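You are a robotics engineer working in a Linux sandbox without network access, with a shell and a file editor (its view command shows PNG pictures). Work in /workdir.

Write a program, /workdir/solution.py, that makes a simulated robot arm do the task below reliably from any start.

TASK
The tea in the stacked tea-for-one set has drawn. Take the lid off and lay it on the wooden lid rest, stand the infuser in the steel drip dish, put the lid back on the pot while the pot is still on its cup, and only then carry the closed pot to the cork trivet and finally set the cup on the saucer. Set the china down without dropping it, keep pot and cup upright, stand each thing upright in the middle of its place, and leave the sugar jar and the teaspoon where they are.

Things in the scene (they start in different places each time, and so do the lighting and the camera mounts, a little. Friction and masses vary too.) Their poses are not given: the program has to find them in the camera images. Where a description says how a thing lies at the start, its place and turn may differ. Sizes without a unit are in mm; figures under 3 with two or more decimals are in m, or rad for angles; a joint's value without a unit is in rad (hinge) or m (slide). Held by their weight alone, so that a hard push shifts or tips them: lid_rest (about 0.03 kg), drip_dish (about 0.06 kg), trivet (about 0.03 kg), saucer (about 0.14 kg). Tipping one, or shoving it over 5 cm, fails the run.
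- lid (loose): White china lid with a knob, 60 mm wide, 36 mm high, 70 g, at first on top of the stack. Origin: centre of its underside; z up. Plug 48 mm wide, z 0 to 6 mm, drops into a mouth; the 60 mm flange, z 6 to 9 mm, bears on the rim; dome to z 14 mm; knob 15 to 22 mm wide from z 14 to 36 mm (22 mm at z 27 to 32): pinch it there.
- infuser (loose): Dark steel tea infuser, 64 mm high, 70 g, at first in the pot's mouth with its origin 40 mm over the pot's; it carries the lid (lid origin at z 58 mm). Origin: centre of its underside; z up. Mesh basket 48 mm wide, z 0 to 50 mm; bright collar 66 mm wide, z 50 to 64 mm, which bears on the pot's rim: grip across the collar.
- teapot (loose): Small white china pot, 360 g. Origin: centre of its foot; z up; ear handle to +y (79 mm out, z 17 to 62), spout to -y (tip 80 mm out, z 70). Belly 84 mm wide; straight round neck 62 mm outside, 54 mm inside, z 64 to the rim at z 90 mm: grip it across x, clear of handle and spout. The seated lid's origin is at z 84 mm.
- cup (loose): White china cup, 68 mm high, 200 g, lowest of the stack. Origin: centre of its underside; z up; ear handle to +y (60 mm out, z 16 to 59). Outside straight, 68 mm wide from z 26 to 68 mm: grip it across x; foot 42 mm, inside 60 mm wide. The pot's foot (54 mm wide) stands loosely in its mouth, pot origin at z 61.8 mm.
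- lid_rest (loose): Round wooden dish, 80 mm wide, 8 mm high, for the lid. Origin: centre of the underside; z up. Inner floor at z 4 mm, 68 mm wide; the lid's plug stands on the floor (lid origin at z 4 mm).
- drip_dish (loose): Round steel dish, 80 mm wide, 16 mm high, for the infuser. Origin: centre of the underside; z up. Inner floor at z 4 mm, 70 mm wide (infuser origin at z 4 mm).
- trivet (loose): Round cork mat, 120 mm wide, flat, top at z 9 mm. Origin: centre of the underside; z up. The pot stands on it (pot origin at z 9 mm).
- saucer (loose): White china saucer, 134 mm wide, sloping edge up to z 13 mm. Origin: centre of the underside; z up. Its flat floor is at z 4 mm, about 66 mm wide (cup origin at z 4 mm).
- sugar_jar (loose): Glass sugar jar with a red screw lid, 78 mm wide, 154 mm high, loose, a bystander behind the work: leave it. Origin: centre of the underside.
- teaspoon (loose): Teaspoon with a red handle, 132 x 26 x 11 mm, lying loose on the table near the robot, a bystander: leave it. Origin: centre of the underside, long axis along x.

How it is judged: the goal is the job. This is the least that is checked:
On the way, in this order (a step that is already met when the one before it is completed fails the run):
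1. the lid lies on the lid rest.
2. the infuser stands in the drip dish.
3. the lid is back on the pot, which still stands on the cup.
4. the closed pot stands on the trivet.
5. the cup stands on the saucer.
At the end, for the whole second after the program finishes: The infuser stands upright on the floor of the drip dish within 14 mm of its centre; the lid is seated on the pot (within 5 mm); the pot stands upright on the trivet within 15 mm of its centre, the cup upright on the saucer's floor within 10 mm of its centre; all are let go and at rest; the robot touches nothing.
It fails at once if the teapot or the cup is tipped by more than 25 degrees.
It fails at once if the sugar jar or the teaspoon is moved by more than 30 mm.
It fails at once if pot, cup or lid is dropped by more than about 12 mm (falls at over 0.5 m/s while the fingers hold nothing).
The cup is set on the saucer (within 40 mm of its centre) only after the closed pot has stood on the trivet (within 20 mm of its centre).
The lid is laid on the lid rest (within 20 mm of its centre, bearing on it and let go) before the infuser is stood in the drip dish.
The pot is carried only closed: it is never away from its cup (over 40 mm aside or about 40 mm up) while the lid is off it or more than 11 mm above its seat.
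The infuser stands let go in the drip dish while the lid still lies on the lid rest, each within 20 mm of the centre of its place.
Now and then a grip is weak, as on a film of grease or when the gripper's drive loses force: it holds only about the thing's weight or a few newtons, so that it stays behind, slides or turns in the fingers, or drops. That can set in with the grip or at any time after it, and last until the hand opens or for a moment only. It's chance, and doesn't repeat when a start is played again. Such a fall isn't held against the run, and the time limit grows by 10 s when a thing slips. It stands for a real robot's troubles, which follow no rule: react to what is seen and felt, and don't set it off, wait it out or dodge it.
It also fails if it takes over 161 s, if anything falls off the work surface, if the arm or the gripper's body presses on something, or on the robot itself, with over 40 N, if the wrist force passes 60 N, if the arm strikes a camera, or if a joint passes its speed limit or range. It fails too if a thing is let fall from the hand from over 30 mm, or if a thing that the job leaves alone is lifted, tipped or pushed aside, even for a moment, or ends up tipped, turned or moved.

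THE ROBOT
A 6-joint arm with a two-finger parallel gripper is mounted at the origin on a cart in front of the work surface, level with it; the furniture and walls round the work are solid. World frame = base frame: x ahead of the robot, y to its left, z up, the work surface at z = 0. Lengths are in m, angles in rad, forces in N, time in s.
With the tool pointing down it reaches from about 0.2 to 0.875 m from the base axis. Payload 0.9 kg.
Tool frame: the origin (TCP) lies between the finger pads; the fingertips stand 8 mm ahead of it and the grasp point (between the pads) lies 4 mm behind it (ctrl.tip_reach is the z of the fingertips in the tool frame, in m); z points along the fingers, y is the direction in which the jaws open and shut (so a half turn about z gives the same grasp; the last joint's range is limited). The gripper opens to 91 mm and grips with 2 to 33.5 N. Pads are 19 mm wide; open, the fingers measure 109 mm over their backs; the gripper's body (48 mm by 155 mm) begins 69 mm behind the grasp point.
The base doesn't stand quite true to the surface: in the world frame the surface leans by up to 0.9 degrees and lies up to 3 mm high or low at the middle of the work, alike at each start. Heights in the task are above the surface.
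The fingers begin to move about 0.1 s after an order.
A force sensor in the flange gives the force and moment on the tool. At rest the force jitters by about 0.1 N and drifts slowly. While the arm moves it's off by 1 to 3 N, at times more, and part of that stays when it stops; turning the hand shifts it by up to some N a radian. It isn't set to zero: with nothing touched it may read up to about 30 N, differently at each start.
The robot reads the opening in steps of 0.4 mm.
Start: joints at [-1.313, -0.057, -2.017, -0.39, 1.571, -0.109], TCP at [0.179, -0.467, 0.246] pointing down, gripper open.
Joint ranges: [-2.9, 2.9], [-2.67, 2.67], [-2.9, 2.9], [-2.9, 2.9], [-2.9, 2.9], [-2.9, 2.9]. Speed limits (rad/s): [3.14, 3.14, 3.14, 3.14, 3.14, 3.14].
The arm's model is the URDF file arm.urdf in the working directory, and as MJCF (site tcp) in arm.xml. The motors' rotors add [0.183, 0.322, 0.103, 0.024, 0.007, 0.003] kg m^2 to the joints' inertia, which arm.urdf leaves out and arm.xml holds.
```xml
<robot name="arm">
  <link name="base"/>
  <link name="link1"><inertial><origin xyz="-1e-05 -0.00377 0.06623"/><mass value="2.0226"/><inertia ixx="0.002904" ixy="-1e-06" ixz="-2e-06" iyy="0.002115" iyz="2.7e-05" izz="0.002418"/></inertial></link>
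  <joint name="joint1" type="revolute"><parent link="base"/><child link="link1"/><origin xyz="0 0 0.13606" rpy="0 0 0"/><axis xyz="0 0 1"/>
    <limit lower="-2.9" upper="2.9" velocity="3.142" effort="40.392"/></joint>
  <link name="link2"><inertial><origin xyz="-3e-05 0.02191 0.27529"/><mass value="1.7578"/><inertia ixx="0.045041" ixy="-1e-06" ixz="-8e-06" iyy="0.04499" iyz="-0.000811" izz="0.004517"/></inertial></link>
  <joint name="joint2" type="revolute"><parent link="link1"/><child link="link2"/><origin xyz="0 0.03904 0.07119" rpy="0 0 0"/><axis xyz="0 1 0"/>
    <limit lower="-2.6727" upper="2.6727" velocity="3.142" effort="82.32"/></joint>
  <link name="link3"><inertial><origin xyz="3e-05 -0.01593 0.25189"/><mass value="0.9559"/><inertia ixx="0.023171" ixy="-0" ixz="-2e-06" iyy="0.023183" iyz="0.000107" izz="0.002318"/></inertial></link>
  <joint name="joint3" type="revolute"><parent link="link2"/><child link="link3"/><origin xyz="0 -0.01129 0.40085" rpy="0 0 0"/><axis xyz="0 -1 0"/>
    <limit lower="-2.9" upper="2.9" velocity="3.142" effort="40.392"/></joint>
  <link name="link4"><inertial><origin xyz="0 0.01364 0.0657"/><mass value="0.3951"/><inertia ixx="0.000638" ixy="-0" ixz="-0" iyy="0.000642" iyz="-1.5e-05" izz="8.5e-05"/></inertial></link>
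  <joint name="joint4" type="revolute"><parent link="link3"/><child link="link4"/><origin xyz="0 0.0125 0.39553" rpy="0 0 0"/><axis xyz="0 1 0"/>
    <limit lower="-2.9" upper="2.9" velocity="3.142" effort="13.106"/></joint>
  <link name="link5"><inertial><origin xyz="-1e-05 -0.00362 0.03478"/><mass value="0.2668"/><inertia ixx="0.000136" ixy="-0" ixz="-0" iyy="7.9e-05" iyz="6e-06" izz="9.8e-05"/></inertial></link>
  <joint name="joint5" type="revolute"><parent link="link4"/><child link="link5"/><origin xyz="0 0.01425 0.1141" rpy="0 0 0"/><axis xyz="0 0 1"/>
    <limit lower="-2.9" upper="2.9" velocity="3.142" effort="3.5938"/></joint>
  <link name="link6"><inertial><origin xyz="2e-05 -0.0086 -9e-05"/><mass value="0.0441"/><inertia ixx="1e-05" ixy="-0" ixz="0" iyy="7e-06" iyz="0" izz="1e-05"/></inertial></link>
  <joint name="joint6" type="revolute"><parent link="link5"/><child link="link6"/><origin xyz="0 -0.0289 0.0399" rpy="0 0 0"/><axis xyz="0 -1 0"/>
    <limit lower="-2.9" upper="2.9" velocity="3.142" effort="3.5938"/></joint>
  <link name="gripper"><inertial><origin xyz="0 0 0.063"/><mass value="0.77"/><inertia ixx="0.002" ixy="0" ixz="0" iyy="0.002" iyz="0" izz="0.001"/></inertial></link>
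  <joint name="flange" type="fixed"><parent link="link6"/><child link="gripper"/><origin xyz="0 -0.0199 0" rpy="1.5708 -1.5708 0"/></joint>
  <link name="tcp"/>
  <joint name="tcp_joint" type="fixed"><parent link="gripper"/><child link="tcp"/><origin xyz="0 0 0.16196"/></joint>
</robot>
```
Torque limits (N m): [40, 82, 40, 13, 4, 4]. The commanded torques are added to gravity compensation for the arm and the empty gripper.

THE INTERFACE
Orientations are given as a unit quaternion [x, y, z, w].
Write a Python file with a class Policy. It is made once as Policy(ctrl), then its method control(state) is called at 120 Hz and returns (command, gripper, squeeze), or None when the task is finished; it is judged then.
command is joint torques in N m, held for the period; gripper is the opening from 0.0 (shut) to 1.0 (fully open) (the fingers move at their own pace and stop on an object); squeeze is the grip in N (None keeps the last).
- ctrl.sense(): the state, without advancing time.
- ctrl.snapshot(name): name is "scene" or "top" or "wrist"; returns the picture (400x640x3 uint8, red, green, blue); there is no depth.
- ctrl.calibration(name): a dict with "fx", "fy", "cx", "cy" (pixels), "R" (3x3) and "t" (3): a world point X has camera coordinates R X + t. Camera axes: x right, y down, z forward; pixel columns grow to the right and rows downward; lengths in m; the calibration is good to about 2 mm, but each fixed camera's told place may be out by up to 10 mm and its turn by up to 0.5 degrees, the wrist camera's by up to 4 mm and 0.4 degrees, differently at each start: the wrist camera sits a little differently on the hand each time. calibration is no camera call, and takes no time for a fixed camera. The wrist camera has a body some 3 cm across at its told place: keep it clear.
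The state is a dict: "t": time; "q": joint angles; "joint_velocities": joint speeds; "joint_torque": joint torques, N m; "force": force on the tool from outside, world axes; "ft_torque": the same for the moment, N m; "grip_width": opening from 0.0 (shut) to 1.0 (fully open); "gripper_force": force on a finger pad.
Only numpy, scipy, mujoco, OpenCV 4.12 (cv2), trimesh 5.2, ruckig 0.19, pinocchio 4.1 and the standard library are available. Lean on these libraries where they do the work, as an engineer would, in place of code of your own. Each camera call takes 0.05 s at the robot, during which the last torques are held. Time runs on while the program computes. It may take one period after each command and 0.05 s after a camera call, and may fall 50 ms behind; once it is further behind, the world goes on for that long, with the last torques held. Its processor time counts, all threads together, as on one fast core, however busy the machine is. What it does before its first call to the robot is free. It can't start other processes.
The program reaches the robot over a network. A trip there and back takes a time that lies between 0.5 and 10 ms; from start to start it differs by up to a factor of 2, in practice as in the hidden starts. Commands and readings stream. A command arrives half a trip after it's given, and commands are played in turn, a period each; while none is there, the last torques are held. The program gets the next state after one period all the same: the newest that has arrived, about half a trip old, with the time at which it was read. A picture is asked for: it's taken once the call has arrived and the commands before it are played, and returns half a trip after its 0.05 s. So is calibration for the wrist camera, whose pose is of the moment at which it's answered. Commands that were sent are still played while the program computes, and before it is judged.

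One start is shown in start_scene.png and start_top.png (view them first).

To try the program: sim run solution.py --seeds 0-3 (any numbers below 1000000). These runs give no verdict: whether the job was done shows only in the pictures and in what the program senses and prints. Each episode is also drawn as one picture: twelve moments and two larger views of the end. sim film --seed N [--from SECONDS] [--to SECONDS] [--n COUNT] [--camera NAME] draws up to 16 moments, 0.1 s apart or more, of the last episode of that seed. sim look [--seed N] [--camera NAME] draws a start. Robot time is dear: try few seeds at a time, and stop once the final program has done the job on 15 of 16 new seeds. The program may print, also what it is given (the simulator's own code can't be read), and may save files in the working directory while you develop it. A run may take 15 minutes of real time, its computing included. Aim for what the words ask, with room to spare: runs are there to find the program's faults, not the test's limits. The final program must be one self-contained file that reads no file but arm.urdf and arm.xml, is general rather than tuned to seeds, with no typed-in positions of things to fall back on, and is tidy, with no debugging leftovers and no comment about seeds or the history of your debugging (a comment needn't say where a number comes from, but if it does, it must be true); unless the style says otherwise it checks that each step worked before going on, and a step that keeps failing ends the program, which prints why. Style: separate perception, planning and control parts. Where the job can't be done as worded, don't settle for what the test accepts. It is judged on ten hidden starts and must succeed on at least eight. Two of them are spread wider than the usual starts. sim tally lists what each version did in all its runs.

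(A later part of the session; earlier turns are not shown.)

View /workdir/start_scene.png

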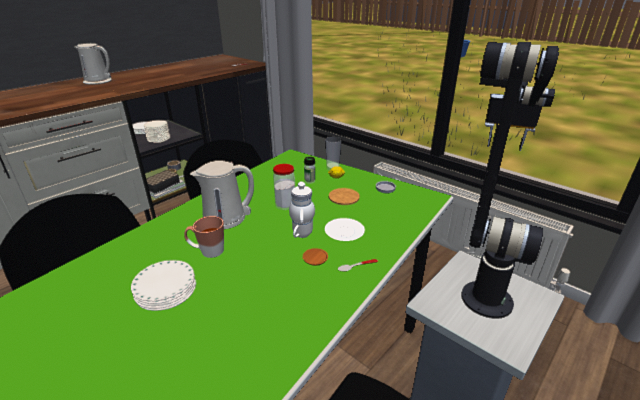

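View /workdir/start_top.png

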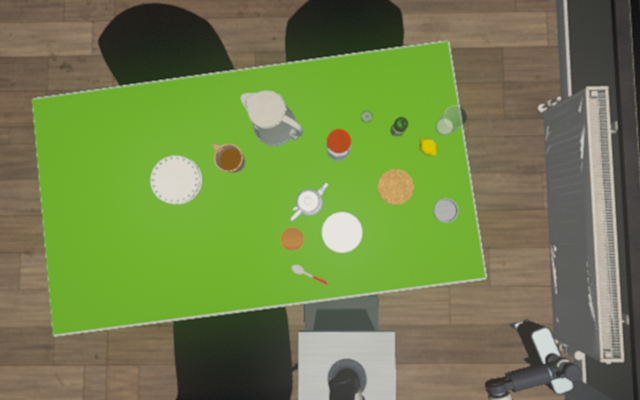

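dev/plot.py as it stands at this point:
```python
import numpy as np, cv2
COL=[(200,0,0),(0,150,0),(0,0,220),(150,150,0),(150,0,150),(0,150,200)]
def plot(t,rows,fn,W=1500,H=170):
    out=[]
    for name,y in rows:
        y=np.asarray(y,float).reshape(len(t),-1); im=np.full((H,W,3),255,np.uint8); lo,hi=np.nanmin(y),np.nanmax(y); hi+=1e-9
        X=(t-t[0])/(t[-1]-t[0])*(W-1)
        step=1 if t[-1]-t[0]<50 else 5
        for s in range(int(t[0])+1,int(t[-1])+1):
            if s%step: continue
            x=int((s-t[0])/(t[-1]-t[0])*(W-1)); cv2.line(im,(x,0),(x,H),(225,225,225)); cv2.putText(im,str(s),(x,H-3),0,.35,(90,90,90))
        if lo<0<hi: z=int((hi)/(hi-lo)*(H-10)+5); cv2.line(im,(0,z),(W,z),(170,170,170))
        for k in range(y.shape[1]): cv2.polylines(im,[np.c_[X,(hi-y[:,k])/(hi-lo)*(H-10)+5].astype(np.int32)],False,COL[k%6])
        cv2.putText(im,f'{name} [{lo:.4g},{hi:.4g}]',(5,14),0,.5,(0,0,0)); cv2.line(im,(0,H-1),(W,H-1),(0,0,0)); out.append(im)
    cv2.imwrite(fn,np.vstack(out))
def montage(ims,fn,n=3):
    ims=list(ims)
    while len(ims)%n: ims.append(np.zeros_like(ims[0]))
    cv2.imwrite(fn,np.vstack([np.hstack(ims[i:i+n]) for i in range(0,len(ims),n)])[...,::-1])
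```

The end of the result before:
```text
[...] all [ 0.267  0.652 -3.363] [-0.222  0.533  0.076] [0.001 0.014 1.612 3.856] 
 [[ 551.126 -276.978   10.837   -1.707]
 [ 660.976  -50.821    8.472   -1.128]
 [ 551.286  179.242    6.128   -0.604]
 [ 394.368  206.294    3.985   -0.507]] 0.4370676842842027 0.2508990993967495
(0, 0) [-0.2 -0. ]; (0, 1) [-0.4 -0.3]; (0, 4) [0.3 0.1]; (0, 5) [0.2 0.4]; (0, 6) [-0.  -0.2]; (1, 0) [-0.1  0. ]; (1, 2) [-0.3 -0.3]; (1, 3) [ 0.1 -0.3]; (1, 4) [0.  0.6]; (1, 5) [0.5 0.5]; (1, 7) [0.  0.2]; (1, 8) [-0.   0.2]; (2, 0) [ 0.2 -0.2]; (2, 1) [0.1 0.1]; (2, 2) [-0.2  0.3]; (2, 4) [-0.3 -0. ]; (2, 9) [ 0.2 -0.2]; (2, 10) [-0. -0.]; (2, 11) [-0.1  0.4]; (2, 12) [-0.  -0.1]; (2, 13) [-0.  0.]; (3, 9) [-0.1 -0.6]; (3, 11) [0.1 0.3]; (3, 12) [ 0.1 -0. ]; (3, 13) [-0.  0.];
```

```bash
cd /workdir; cat > dev/part_control.py <<'E'
# ============================================================================
# Control
# ============================================================================

class Kinematics:
    """The arm's model. A pose is [x, y, z, yaw, pitch] of the tool, see tool_rotation."""

    def __init__(self):
        self.model = mujoco.MjModel.from_xml_path("arm.xml")
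        self.data = mujoco.MjData(self.model)

    def forward(self, q):
        """Position, rotation and Jacobian of the tool."""
        self.data.qpos[:] = q
        mujoco.mj_kinematics(self.model, self.data)
        mujoco.mj_comPos(self.model, self.data)
        jac = np.zeros((6, 6))
        mujoco.mj_jacSite(self.model, self.data, jac[:3], jac[3:], 0)
        return self.data.site_xpos[0].copy(), self.data.site_xmat[0].reshape(3, 3).copy(), jac

    def inverse(self, pose, q, steps=2):
        """Joint angles for a pose, by Newton steps from the nearby angles q."""
        goal = tool_rotation(*pose[3:])
        for _ in range(steps):
            pos, rot, jac = self.forward(q)
            turn = cv2.Rodrigues(goal @ rot.T)[0].ravel()
            q = q + np.clip(np.linalg.solve(jac, np.r_[pose[:3] - pos, turn]), -0.3, 0.3)
        return q

    def torque(self, q, speed, accel):
        self.data.qpos[:], self.data.qvel[:], self.data.qacc[:] = q, speed, accel
        mujoco.mj_inverse(self.model, self.data)
        return self.data.qfrc_inverse.copy()


class Servo:
    """Joint torques that follow a stream of poses: model and friction feed-forward plus PID."""

    DRY_FRICTION = np.array([0.58, 1.0, 0.7, 0.32, 0.057, 0.057])
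    LOAD_FRICTION = np.array([0.0, 0.07, 0.035, 0.0, 0.0, 0.0])
    VISCOUS_FRICTION = np.array([1.1, 1.6, 1.0, 0.72, 0.31, 0.31])
    EXTRA_STIFFNESS = np.array([40.0, 60.0, 60.0, 25.0, 8.0, 5.0])
    TORQUE_LIMIT = np.array([25.0, 45.0, 22.0, 8.0, 3.0, 3.0])

    def __init__(self, kin, q, pose):
        self.kin = kin
        q_pose = kin.inverse(pose, q, 5)
        self.q_ik = q_pose
        self.start_error = q - q_pose
        self.refs = deque([q.copy()] * 4, maxlen=4)
        self.integral = np.zeros(6)

    def restart(self, pose):
        """Take up a new resting pose without a jolt."""
        self.q_ik = self.kin.inverse(pose, self.q_ik, 4)
        self.refs.extend([self.q_ik] * 4)
        self.integral[:] = 0

    def step(self, state, pose, payload):
        kin = self.kin
        self.q_ik = kin.inverse(pose, self.q_ik)
        self.start_error *= 0.98
        self.refs.append(self.q_ik + self.start_error)
        # Feed-forward uses the newest references, feedback older ones, to allow for the network delay.
        r0, r1, r2, r3 = self.refs
        speed, accel = (r3 - r2) / DT, np.clip((r3 - 2 * r2 + r1) / DT ** 2, -15, 15)
        error = r1 - state["q"]
        speed_error = (r2 - r0) / (2 * DT) - state["joint_velocities"]

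        load = kin.forward(r2)[2][2] * payload * GRAVITY
        gravity = kin.torque(r2, 0, 0)
        tau = kin.torque(r2, speed, accel + 380 * error + 27 * speed_error) - gravity + load
        dry = self.DRY_FRICTION + self.LOAD_FRICTION * np.abs(gravity + load)
        tau += 0.85 * dry * np.tanh(speed / 0.004 + error / 0.0007) + self.VISCOUS_FRICTION * speed
        self.integral = np.clip(self.integral + 1.5 * dry * np.clip(error / 0.001, -1, 1) * DT,
                                -0.8 * dry, 0.8 * dry)
        tau += self.EXTRA_STIFFNESS * error + self.integral
        return np.clip(tau, -self.TORQUE_LIMIT, self.TORQUE_LIMIT)
E
cat > dev/head0.py <<'E'
import numpy as np, mujoco, cv2, pickle
from collections import deque
from scipy.ndimage import uniform_filter1d
DT=1/120; GRAVITY=9.81
np.set_printoptions(precision=4,suppress=True)
def tool_rotation(yaw,pitch):
    c,s,cp,sp=np.cos(yaw),np.sin(yaw),np.cos(pitch),np.sin(pitch)
    return np.array([[c,s,0],[s,-c,0],[0,0,-1.]])@np.array([[cp,0,sp],[0,1,0],[-sp,0,cp]])
E
cat > dev/tail0.py <<'E'
class Policy:
    def __init__(s,ctrl):
        s.c=ctrl; s.k=Kinematics(); s.st=ctrl.sense(); p,R,_=s.k.forward(s.st['q']); s.pose=np.r_[p,np.arctan2(R[1,0],R[0,0]),0]
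        s.sv=Servo(s.k,s.st['q'],s.pose); s.g=s.run(); s.log=[]; s.pics=[]; s.grip=1.; s.sq=20; s.load=0
    def go(s,x,y,z,yaw,pitch=0,v=.3,w=.25):
        b=np.array([x,y,z,yaw,pitch]); a=s.pose; T=max(np.linalg.norm((b-a)[:3])/v,abs(b-a)[3]/1.5,abs(b-a)[4]/.7); n=int(T/DT)+2
        P=np.pad(np.linspace(a,b,n),((32,32),(0,0)),'edge')
        for m in (41,21): P=uniform_filter1d(P,m,axis=0,mode='nearest')
        for p in P: s.pose=p; yield
        yield from s.wait(w)
    def wait(s,T):
        for i in range(int(T/DT)): yield
    def snap(s,tag,n='wrist'):
        im=s.c.snapshot(n); c=s.c.calibration(n); s.pics.append((tag,im,c,s.c.sense())); print(tag,round(s.st['t'],1),(s.k.forward(s.st['q'])[0]-s.pose[:3])*1000,s.st['grip_width']*91,s.st['gripper_force'])
    def touch(s):
        f0=np.mean([l['force'][2] for l in s.log[-15:]])
        for i in range(300):
            s.pose=s.pose-[0,0,DT*.02*min(1,i/15),0,0]; yield
            if np.mean([l['force'][2] for l in s.log[-4:]])-f0>3+s.load*9.8: break
        p=s.k.forward(s.st['q'])[0]; print('touch',s.st['t'],p,s.pose); s.pose[2]=p[2]; s.sv.restart(s.pose); s.load=0
        yield from s.wait(.1); s.grip=1; yield from s.wait(.7)
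    def xfer(s,name,A,za,ya,B,zb,yb,zc,m,zl):
        yield from s.go(*A,max(s.pose[2],za+.07),ya); yield from s.go(*A,za+.07,ya); s.snap(name+' hover')
        yield from s.go(*A,za,ya,v=.1); s.grip=0; yield from s.wait(.9); s.snap(name+' gripped'); s.load=m
        yield from s.go(*A,zc,ya,v=.1); s.snap(name+' lifted')
        yield from s.go(*B,zc,yb); yield from s.go(*B,zb+.018,yb); s.snap(name+' over')
        yield from s.touch(); yield from s.go(*B,zb+.07,yb); s.snap(name+' placed'); yield from s.go(*B,zl,yb)
    def run(s):
        s.snap('top','top')
        S=np.array([.5073,-.0475]); rest=(.5506,-.277); drip=(.661,-.051); sau=(.5513,.179); tri=(.3944,.206)
        S=np.array(STACK); h=.003
        yield from s.go(*S,.28,0); s.snap('cal')
        for y,p in [(0,-.4),(1.8,.3),(-1.8,-.3),(-1.8,0)]:
            R=tool_rotation(y,p); yield from s.go(*(np.r_[S,.15]-R[:,2]*.12),y,p); s.snap('cal')
        yield from s.xfer('lid',S,h+.1598+.028,0,rest,h+.032,-1.3,.225,.07,.25)
        yield from s.xfer('inf',S,h+.1018+.059,0,drip,h+.063,0,.235,.07,.25)
        yield from s.go(*S,.22,-1.3); s.snap('open pot')
        yield from s.xfer('lid2',rest,h+.032,-1.3,S,h+.1458+.028,-1.3,.225,.07,.25)
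        yield from s.xfer('pot',S,h+.0618+.078,.95,tri,h+.087,.95,.175,.43,.2)
        yield from s.xfer('cup',S,h+.05,-.1,sau,h+.054,-.1,.09,.2,.25)
        s.snap('top','top');s.snap('scene','scene')
        pickle.dump((s.log,s.pics),open('data/p2.pkl','wb'))
    def control(s,st):
        s.st=st
        try: next(s.g)
        except StopIteration: return None
        tau=s.sv.step(st,s.pose,s.load)
        s.log.append(dict(st,qd=s.sv.refs[1].copy(),tau=tau,pe=s.k.forward(s.sv.refs[1])[0]-s.k.forward(st['q'])[0],pose=s.pose.copy()))
        return tau,s.grip,s.sq
E
cat >> dev/a3.py <<'E'
x=r.x
for i in range(5):
    v=V[i]; P=np.array([.505,-.045,.1598+.008,0]); o=O[4]
    for w in (.008,.003):
        s=np.linspace(-w,w,41); uv=proj(v,P[:3]+[0,0,o[3]]+N[:,None]*(o[1]+s)[None,:,None]).astype(np.float32)
        g=np.gradient(cv2.remap(v['mx'],uv[...,0],uv[...,1],cv2.INTER_LINEAR),axis=1); pts=uv[np.arange(72),g.argmin(1)].astype(float)
        q=least_squares(lambda p:res(v,pts,o,np.r_[p,0],x),P[:3],loss='cauchy',x_scale=.001); P[:3]=q.x
    print(P*1000)
E
python dev/a3.py | tail -5
```

```text
[508.916 -49.247 157.4     0.   ]
[508.977 -49.026 159.847   0.   ]
[511.708 -48.704 160.241   0.   ]
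[509.422 -51.853 159.798   0.   ]
[508.981 -49.154 157.984   0.   ]
```

```bash
cd /workdir; (cat dev/head0.py; echo "STACK=(.5105,-.0503)"; cat dev/part_control.py; sed 's/h=.003/h=.002/' dev/tail0.py) > dev/probe2.py; sim run dev/probe2.py --seeds 1
cat > dev/a4.py <<'E'
import pickle,numpy as np
from plot import *
log,pics=pickle.load(open('data/p2.pkl','rb'))
L={k:np.array([l[k] for l in log]) for k in log[0]}
t=L['t']; e=L['qd']-L['q']; s=(t>10)&(t<45)
plot(t[s],[('e%d'%k,e[s,k]) for k in range(6)]+[('pe',L['pe'][s]),('force',(L['force']-L['force'][0])[s]),('gw',L['grip_width'][s]),('gf',L['gripper_force'][s])],'m.png')
montage([p[1] for p in pics[1:16]],'m2.png');montage([p[1] for p in pics[16:]],'m3.png')
E
python dev/a4.py
```

View /workdir/m.png

View /workdir/m2.png

View /workdir/m3.png

```text
seed 1: ran (82.38 s, 0.26 s of it while the program computed)
  peaks (forces smoothed over 0.04 s; joint_speed as a share of its limit): {'wrist_N': 5.94, 'joint_speed': 0.59}
  printed:
    top 0.0 [0. 0. 0.] 90.83233165167802 0.0
    cal 2.6 [-0.072  -0.199  -0.0171] 90.83233165167802 0.0
    cal 4.0 [ 0.0445 -0.0049  0.0615] 90.83233165167802 0.0
    cal 6.1 [0.0534 0.0027 0.0862] 90.83233165167802 0.0
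    cal 9.3 [ 0.0238  0.1541 -0.0262] 90.83233165167802 0.0
    cal 10.6 [-0.0372  0.0087 -0.0936] 90.83233165167802 0.0
    lid hover 13.5 [ 0.0797 -0.0244  0.202 ] 90.83233165167802 0.0
    lid gripped 15.9 [ 0.0116 -0.1128  0.133 ] 20.10223733274841 20.00006130689144
    lid lifted 17.2 [ 0.0448  0.0086 -0.1232] 20.10223733274841 20.000078715929703
    lid over 20.3 [0.0982 0.1128 0.1287] 20.10223733274841 20.00007596452633
    touch 21.4 [ 0.5518 -0.2778  0.0338] [ 0.5506 -0.277   0.0315 -1.3    -0.    ]
    lid placed 23.2 [ 0.0652 -0.002  -0.1063] 90.83233165167802 0.0
    inf hover 27.1 [ 0.0207 -0.1338  0.1953] 90.83233165167802 0.0
    inf gripped 29.5 [ 0.0314 -0.0338  0.1302] 65.5184031585874 19.999691912271373
    inf lifted 31.1 [ 0.0543 -0.0267 -0.1083] 65.5184031585874 19.99922820356005
    inf over 33.8 [ 0.0529 -0.1202  0.1813] 65.5184031585874 19.999230965440802
    touch 34.825 [ 0.6624 -0.0513  0.0665] [ 0.661 -0.051  0.064  0.     0.   ]
    inf placed 36.6 [ 0.0806 -0.1043 -0.075 ] 90.83233165167802 0.0
    open pot 39.5 [ 0.0856 -0.124   0.0449] 90.83233165167802 0.0
    lid2 hover 42.4 [0.0898 0.1589 0.1208] 90.83233165167802 0.0
    lid2 gripped 44.8 [ 0.0787 -0.0124  0.1198] 20.10223733274841 20.00002031103577
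    lid2 lifted 47.6 [ 0.0526 -0.0095 -0.1419] 20.10223733274841 20.000485478230985
    lid2 over 50.1 [ 0.0159 -0.1303  0.146 ] 20.10223733274841 20.000101331352198
    touch 51.25 [ 0.512  -0.0511  0.1762] [ 0.5105 -0.0503  0.1731 -1.3     0.    ]
    lid2 placed 53.1 [ 0.0945 -0.0181 -0.0868] 90.83233165167802 0.0
    pot hover 57.1 [-0.0199  0.0089  0.3257] 90.83233165167802 0.0
    pot gripped 59.6 [0.0318 0.043  0.0856] 61.4235029611757 20.000383564440202
    pot lifted 60.8 [ 0.0082  0.0348 -0.1671] 61.4235029611757 19.996363971933338
    pot over 63.6 [-0.2309  0.3874  0.0668] 61.4235029611757 19.99630666757433
    touch 64.7667 [0.396  0.2071 0.0889] [0.3944 0.206  0.086  0.95   0.    ]
    pot placed 66.6 [ 0.1493  0.0043 -0.049 ] 90.83233165167802 0.0
    cup hover 70.4 [-0.005   0.1948  0.0733] 90.83233165167802 0.0
    cup gripped 72.8 [0.1016 0.0048 0.1343] 66.63519412151788 19.89856492727995
    cup lifted 74.0 [ 0.0141  0.031  -0.0628] 66.63519412151788 19.895716840401292
    cup over 76.5 [ 0.0803 -0.1051  0.0899] 65.89066681289756 19.999710023403168
    touch 77.625 [0.5533 0.1792 0.0575] [ 0.5513  0.179   0.0545 -0.1     0.    ]
    cup placed 79.5 [ 0.1647 -0.2239 -0.0905] 90.83233165167802 0.0
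    top 80.7 [ 0.2645 -0.5335 -0.1538] 90.83233165167802 0.0
    scene 80.7 [ 0.2645 -0.5335 -0.1538] 90.83233165167802 0.0
seed 1 drawn, picture: /workdir/pics/film_3_1.png
1 run
```

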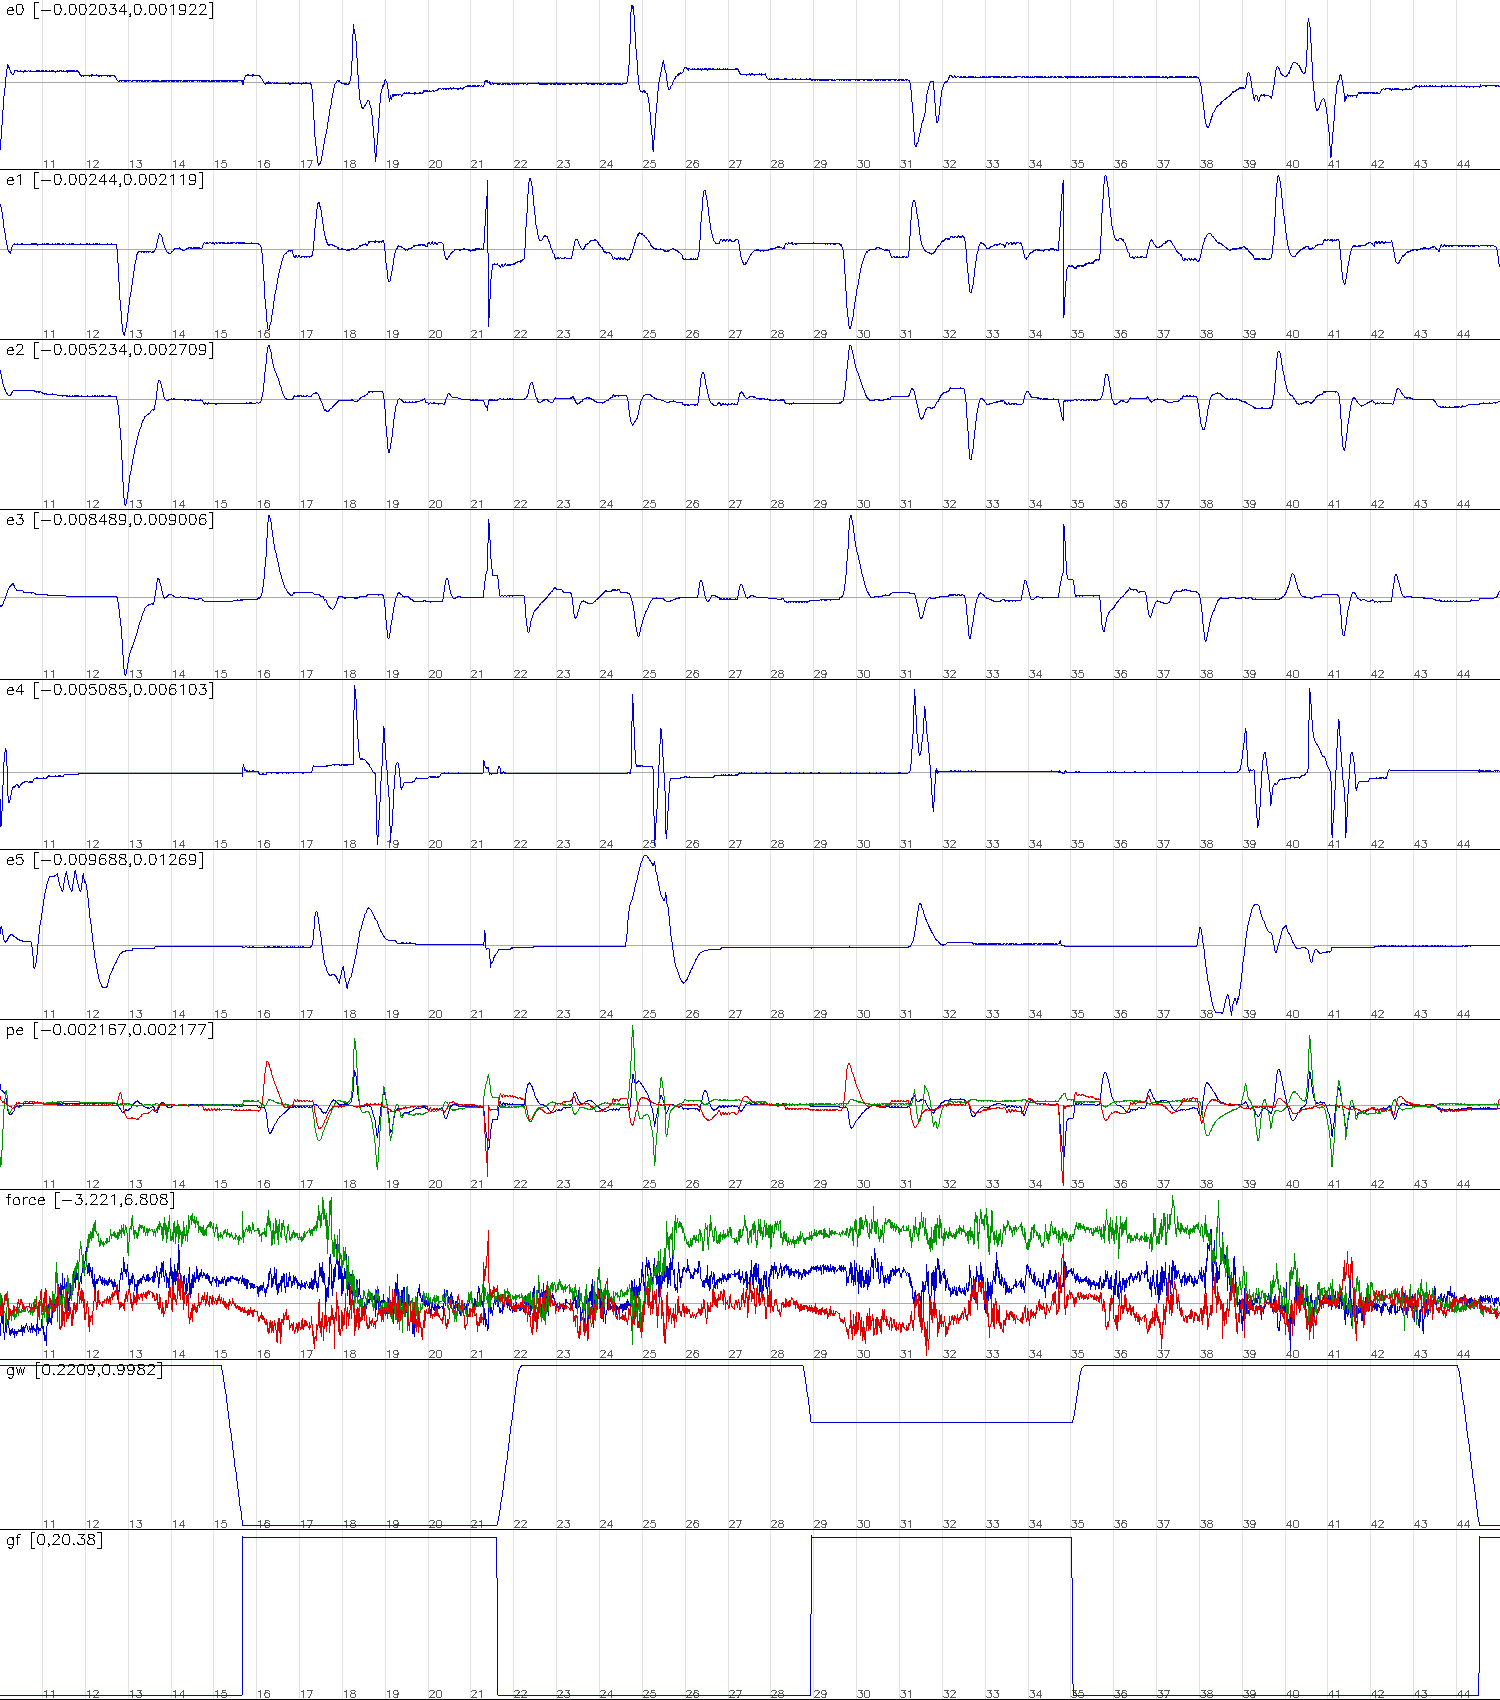

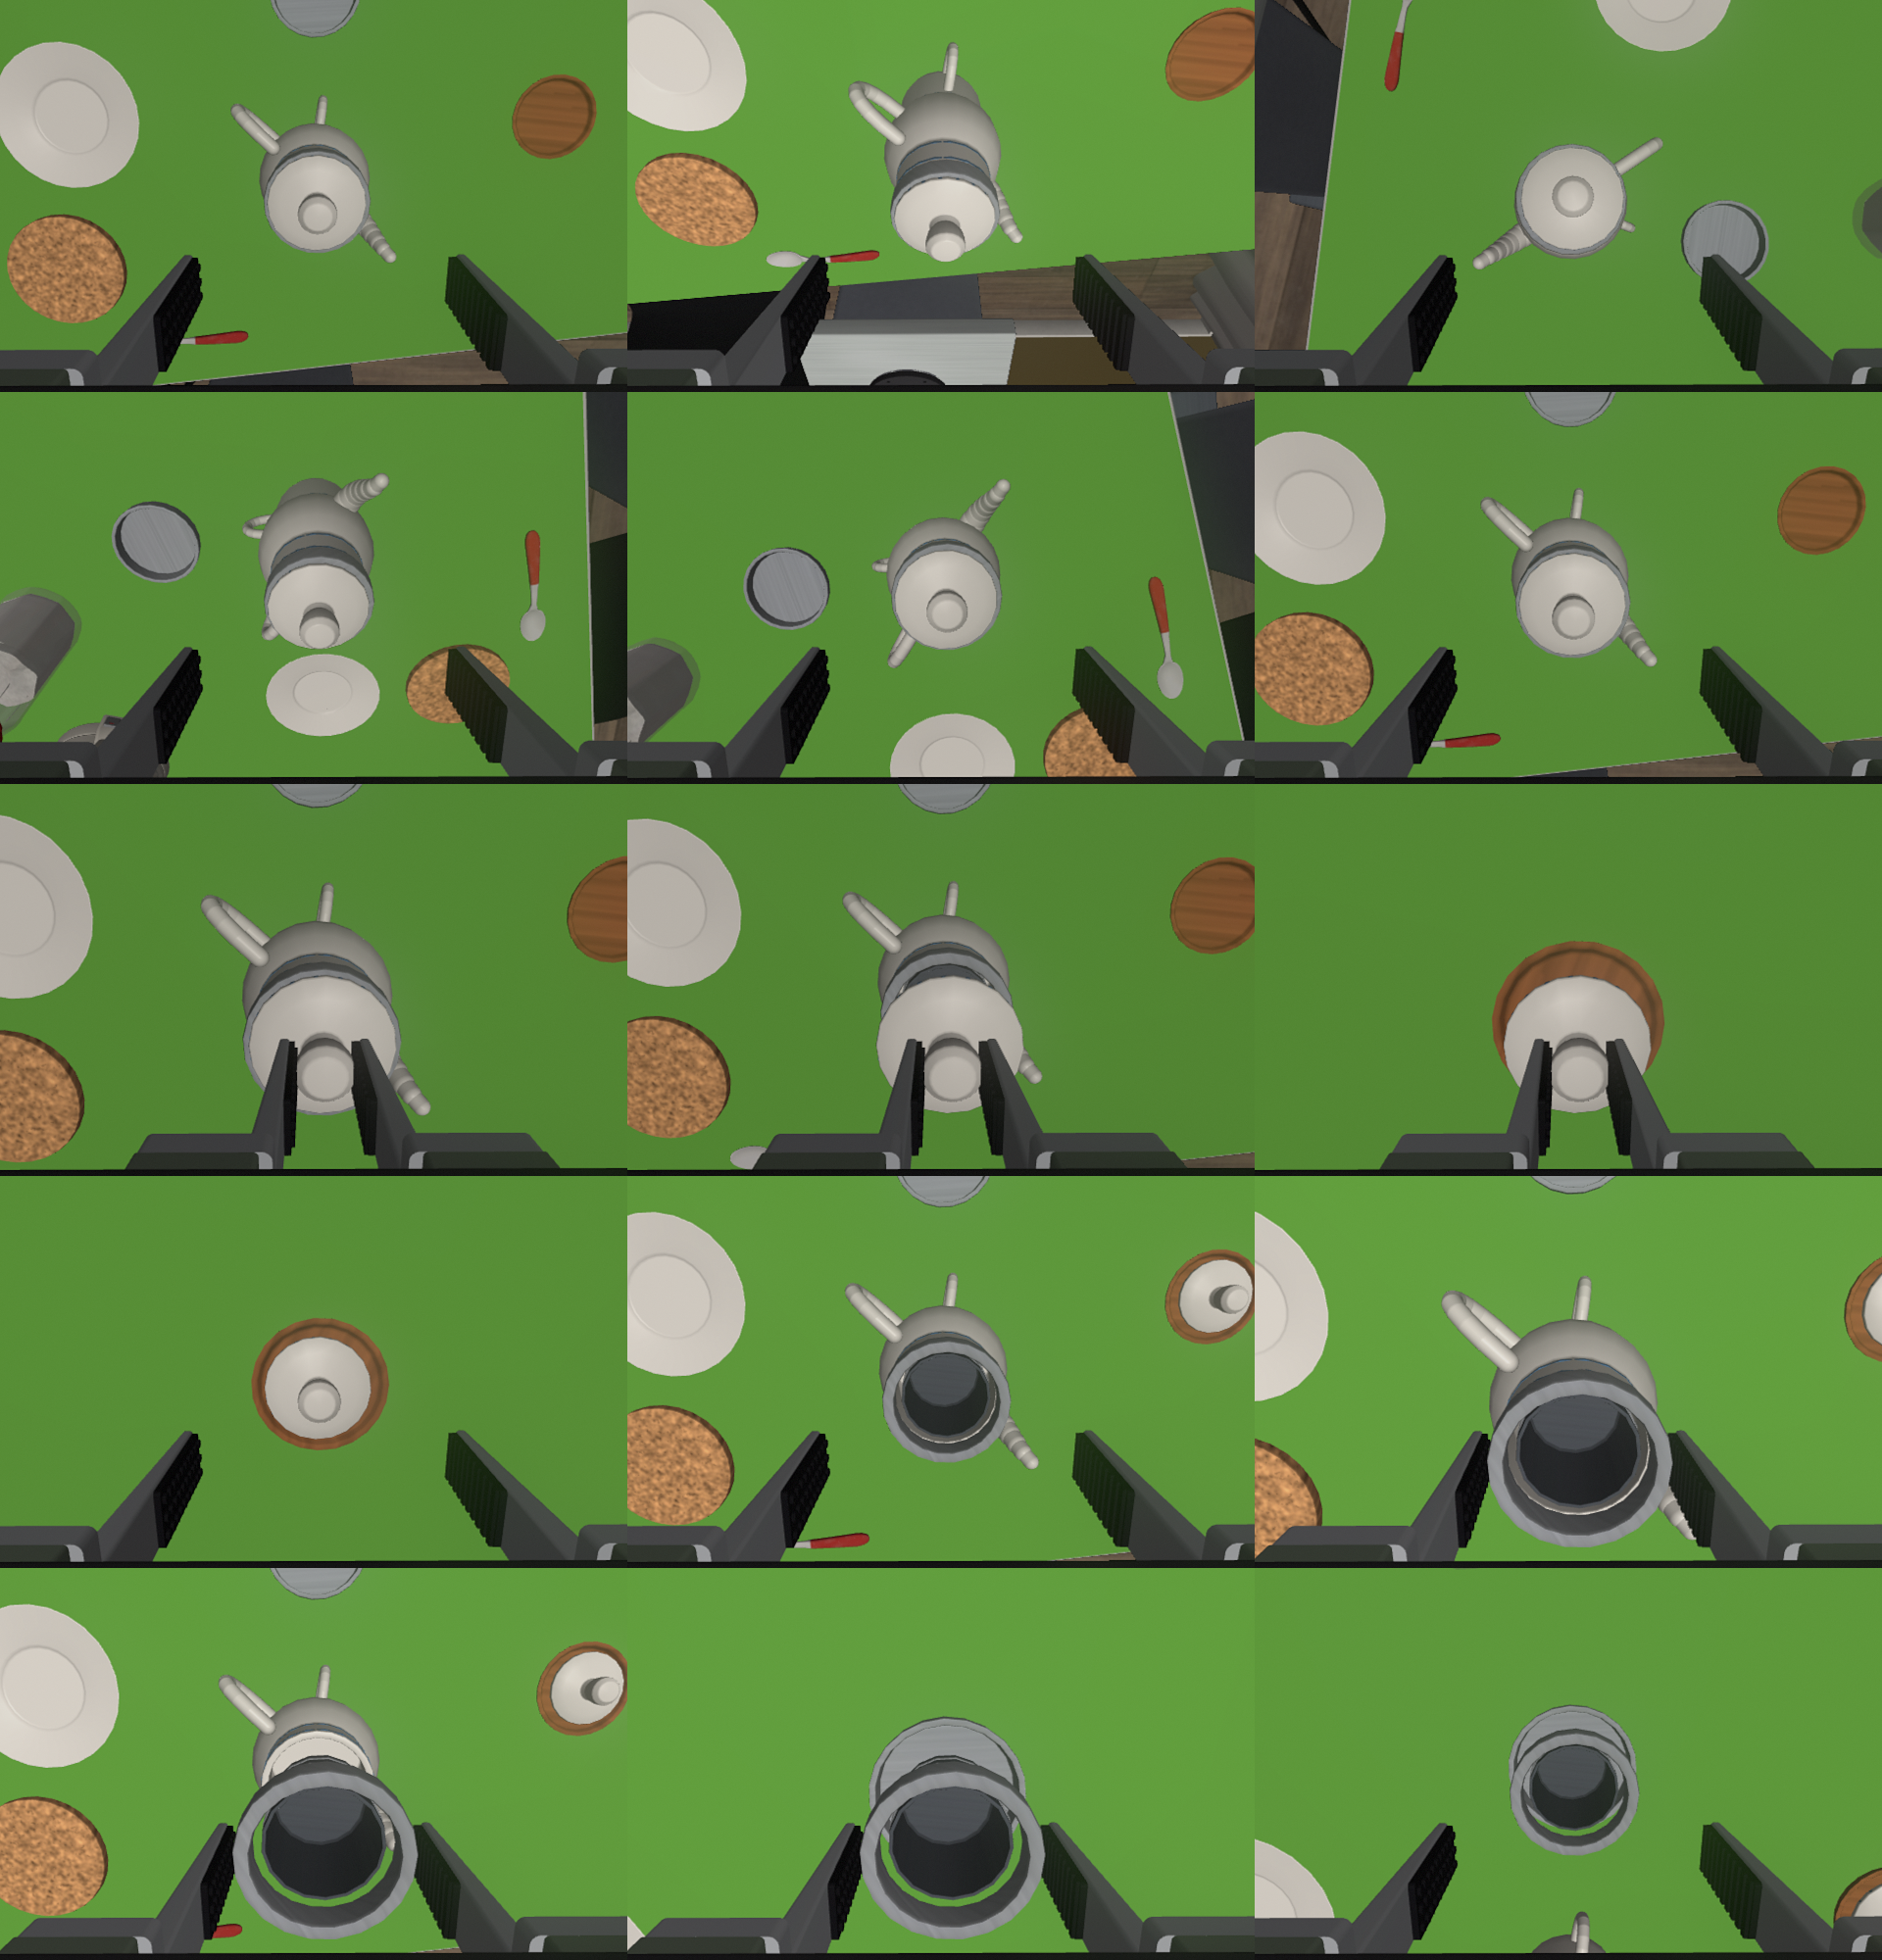

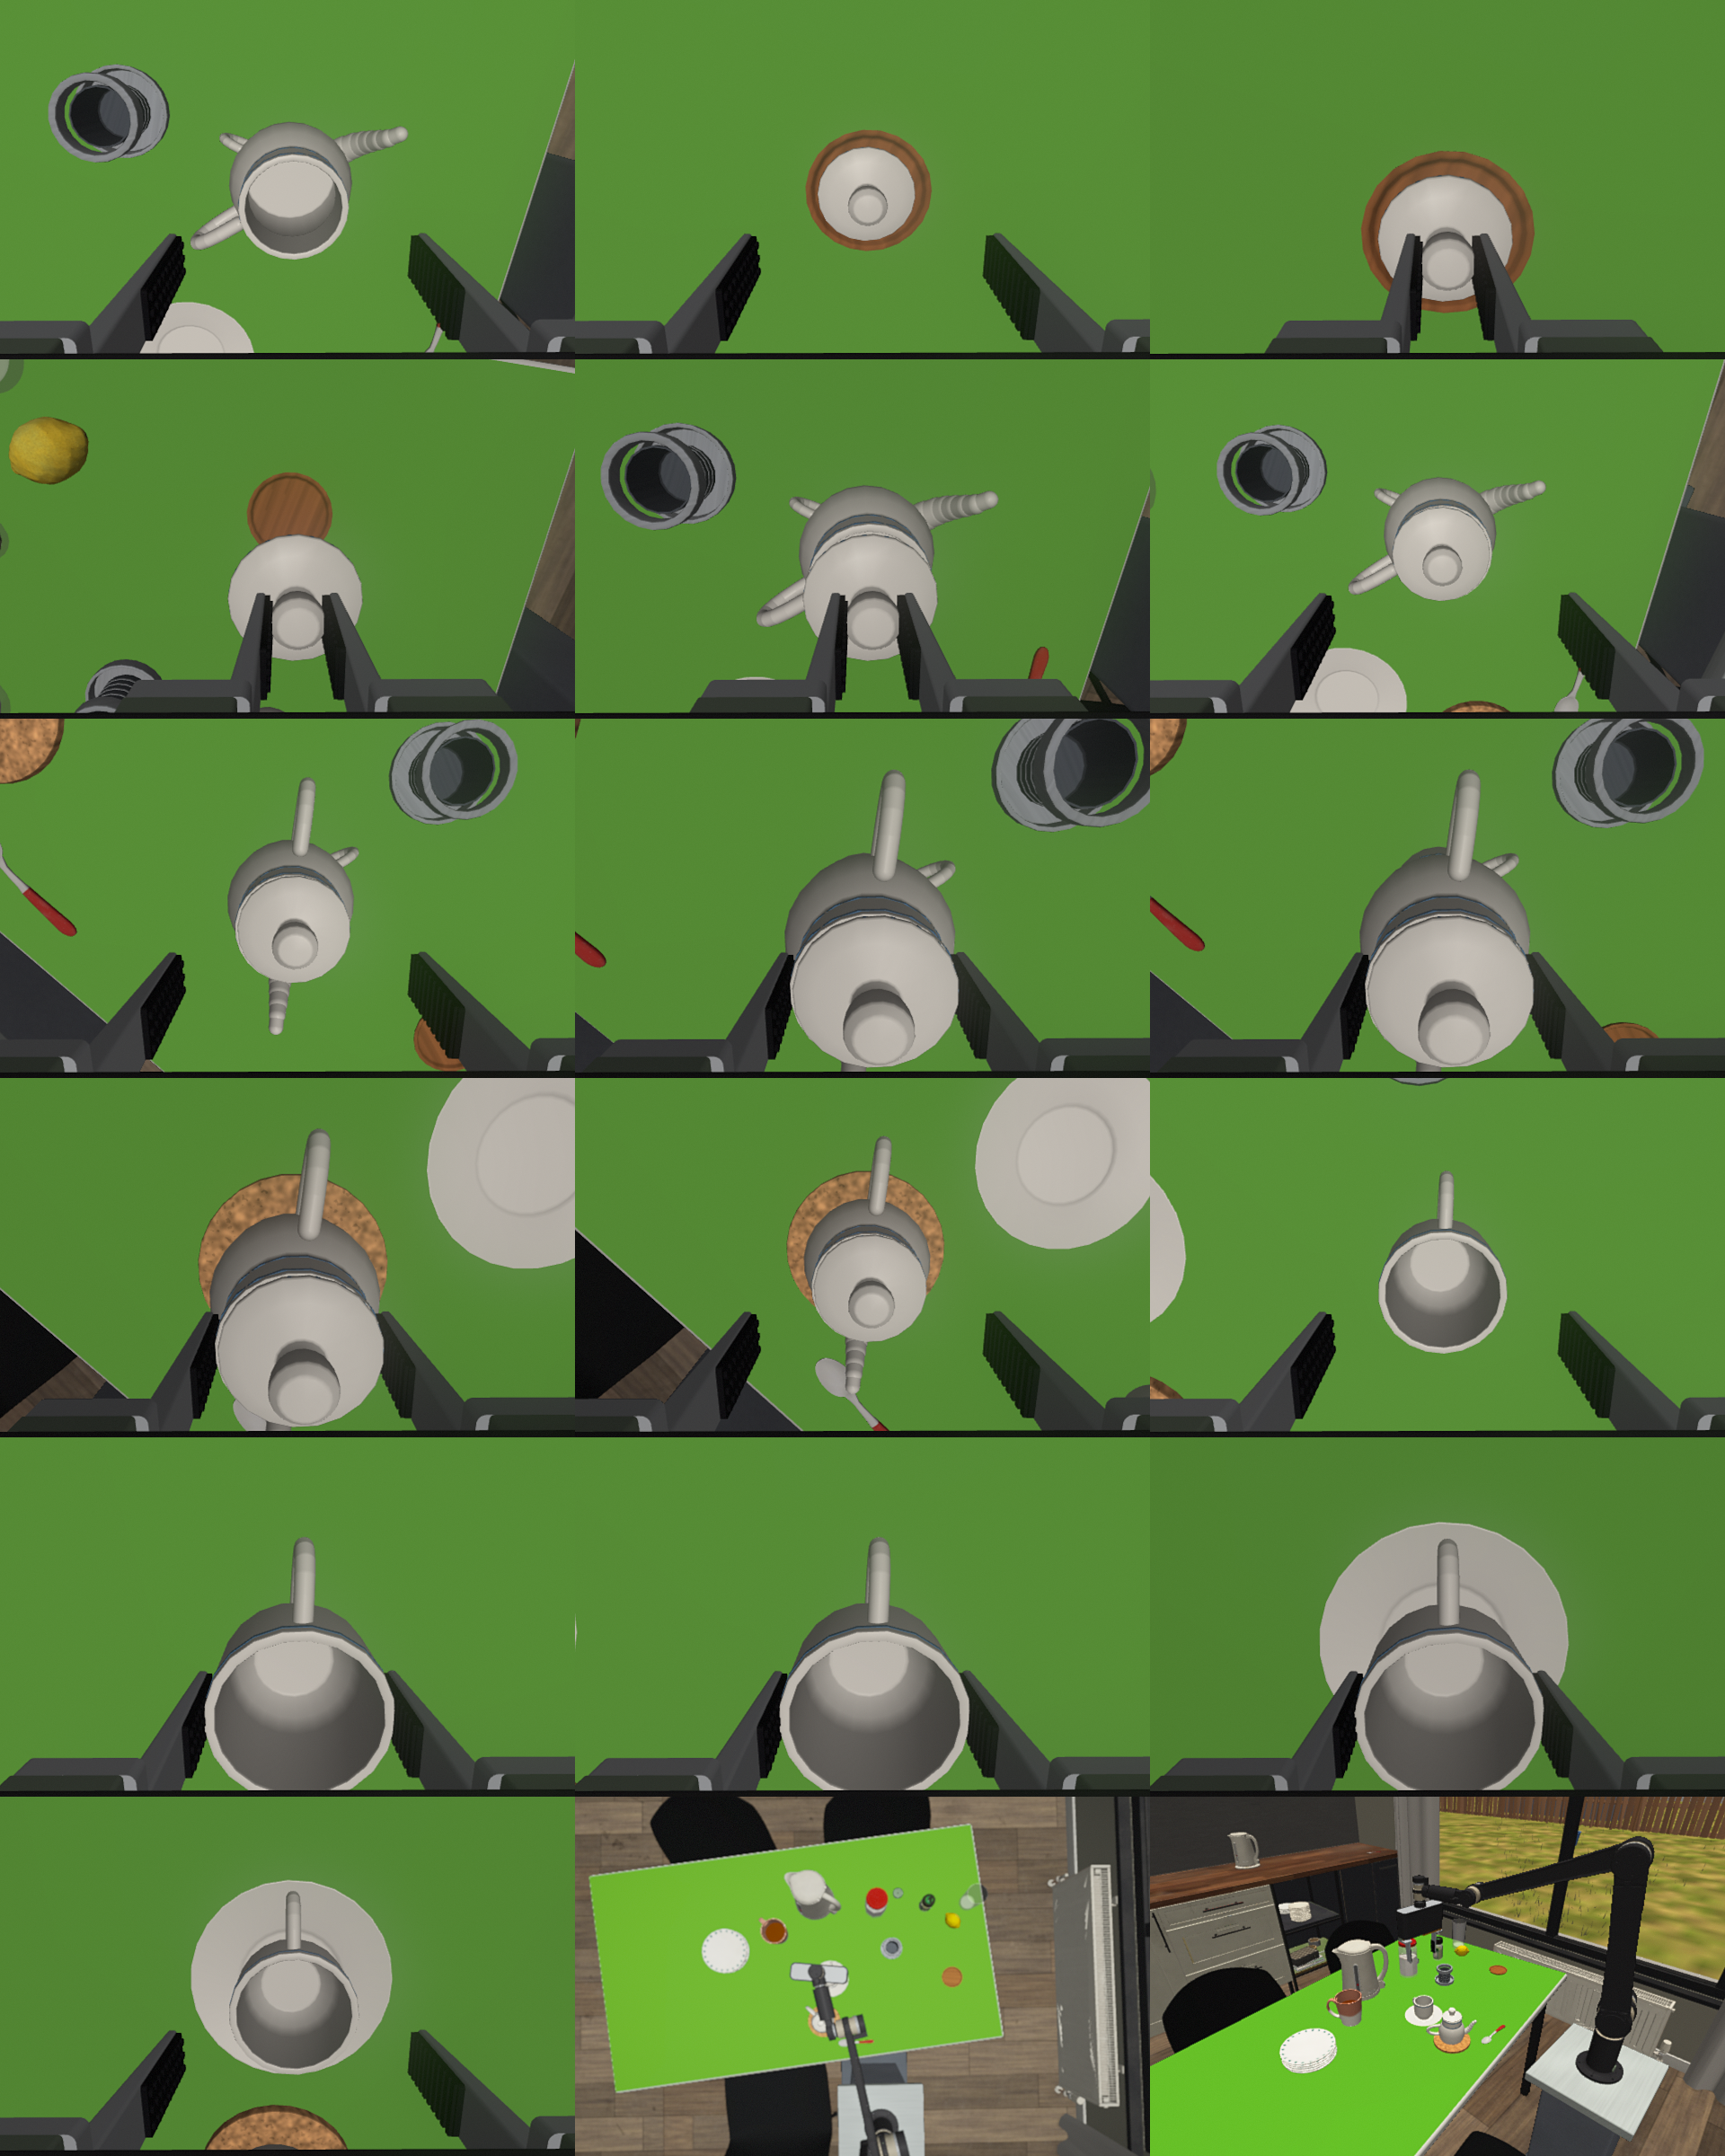

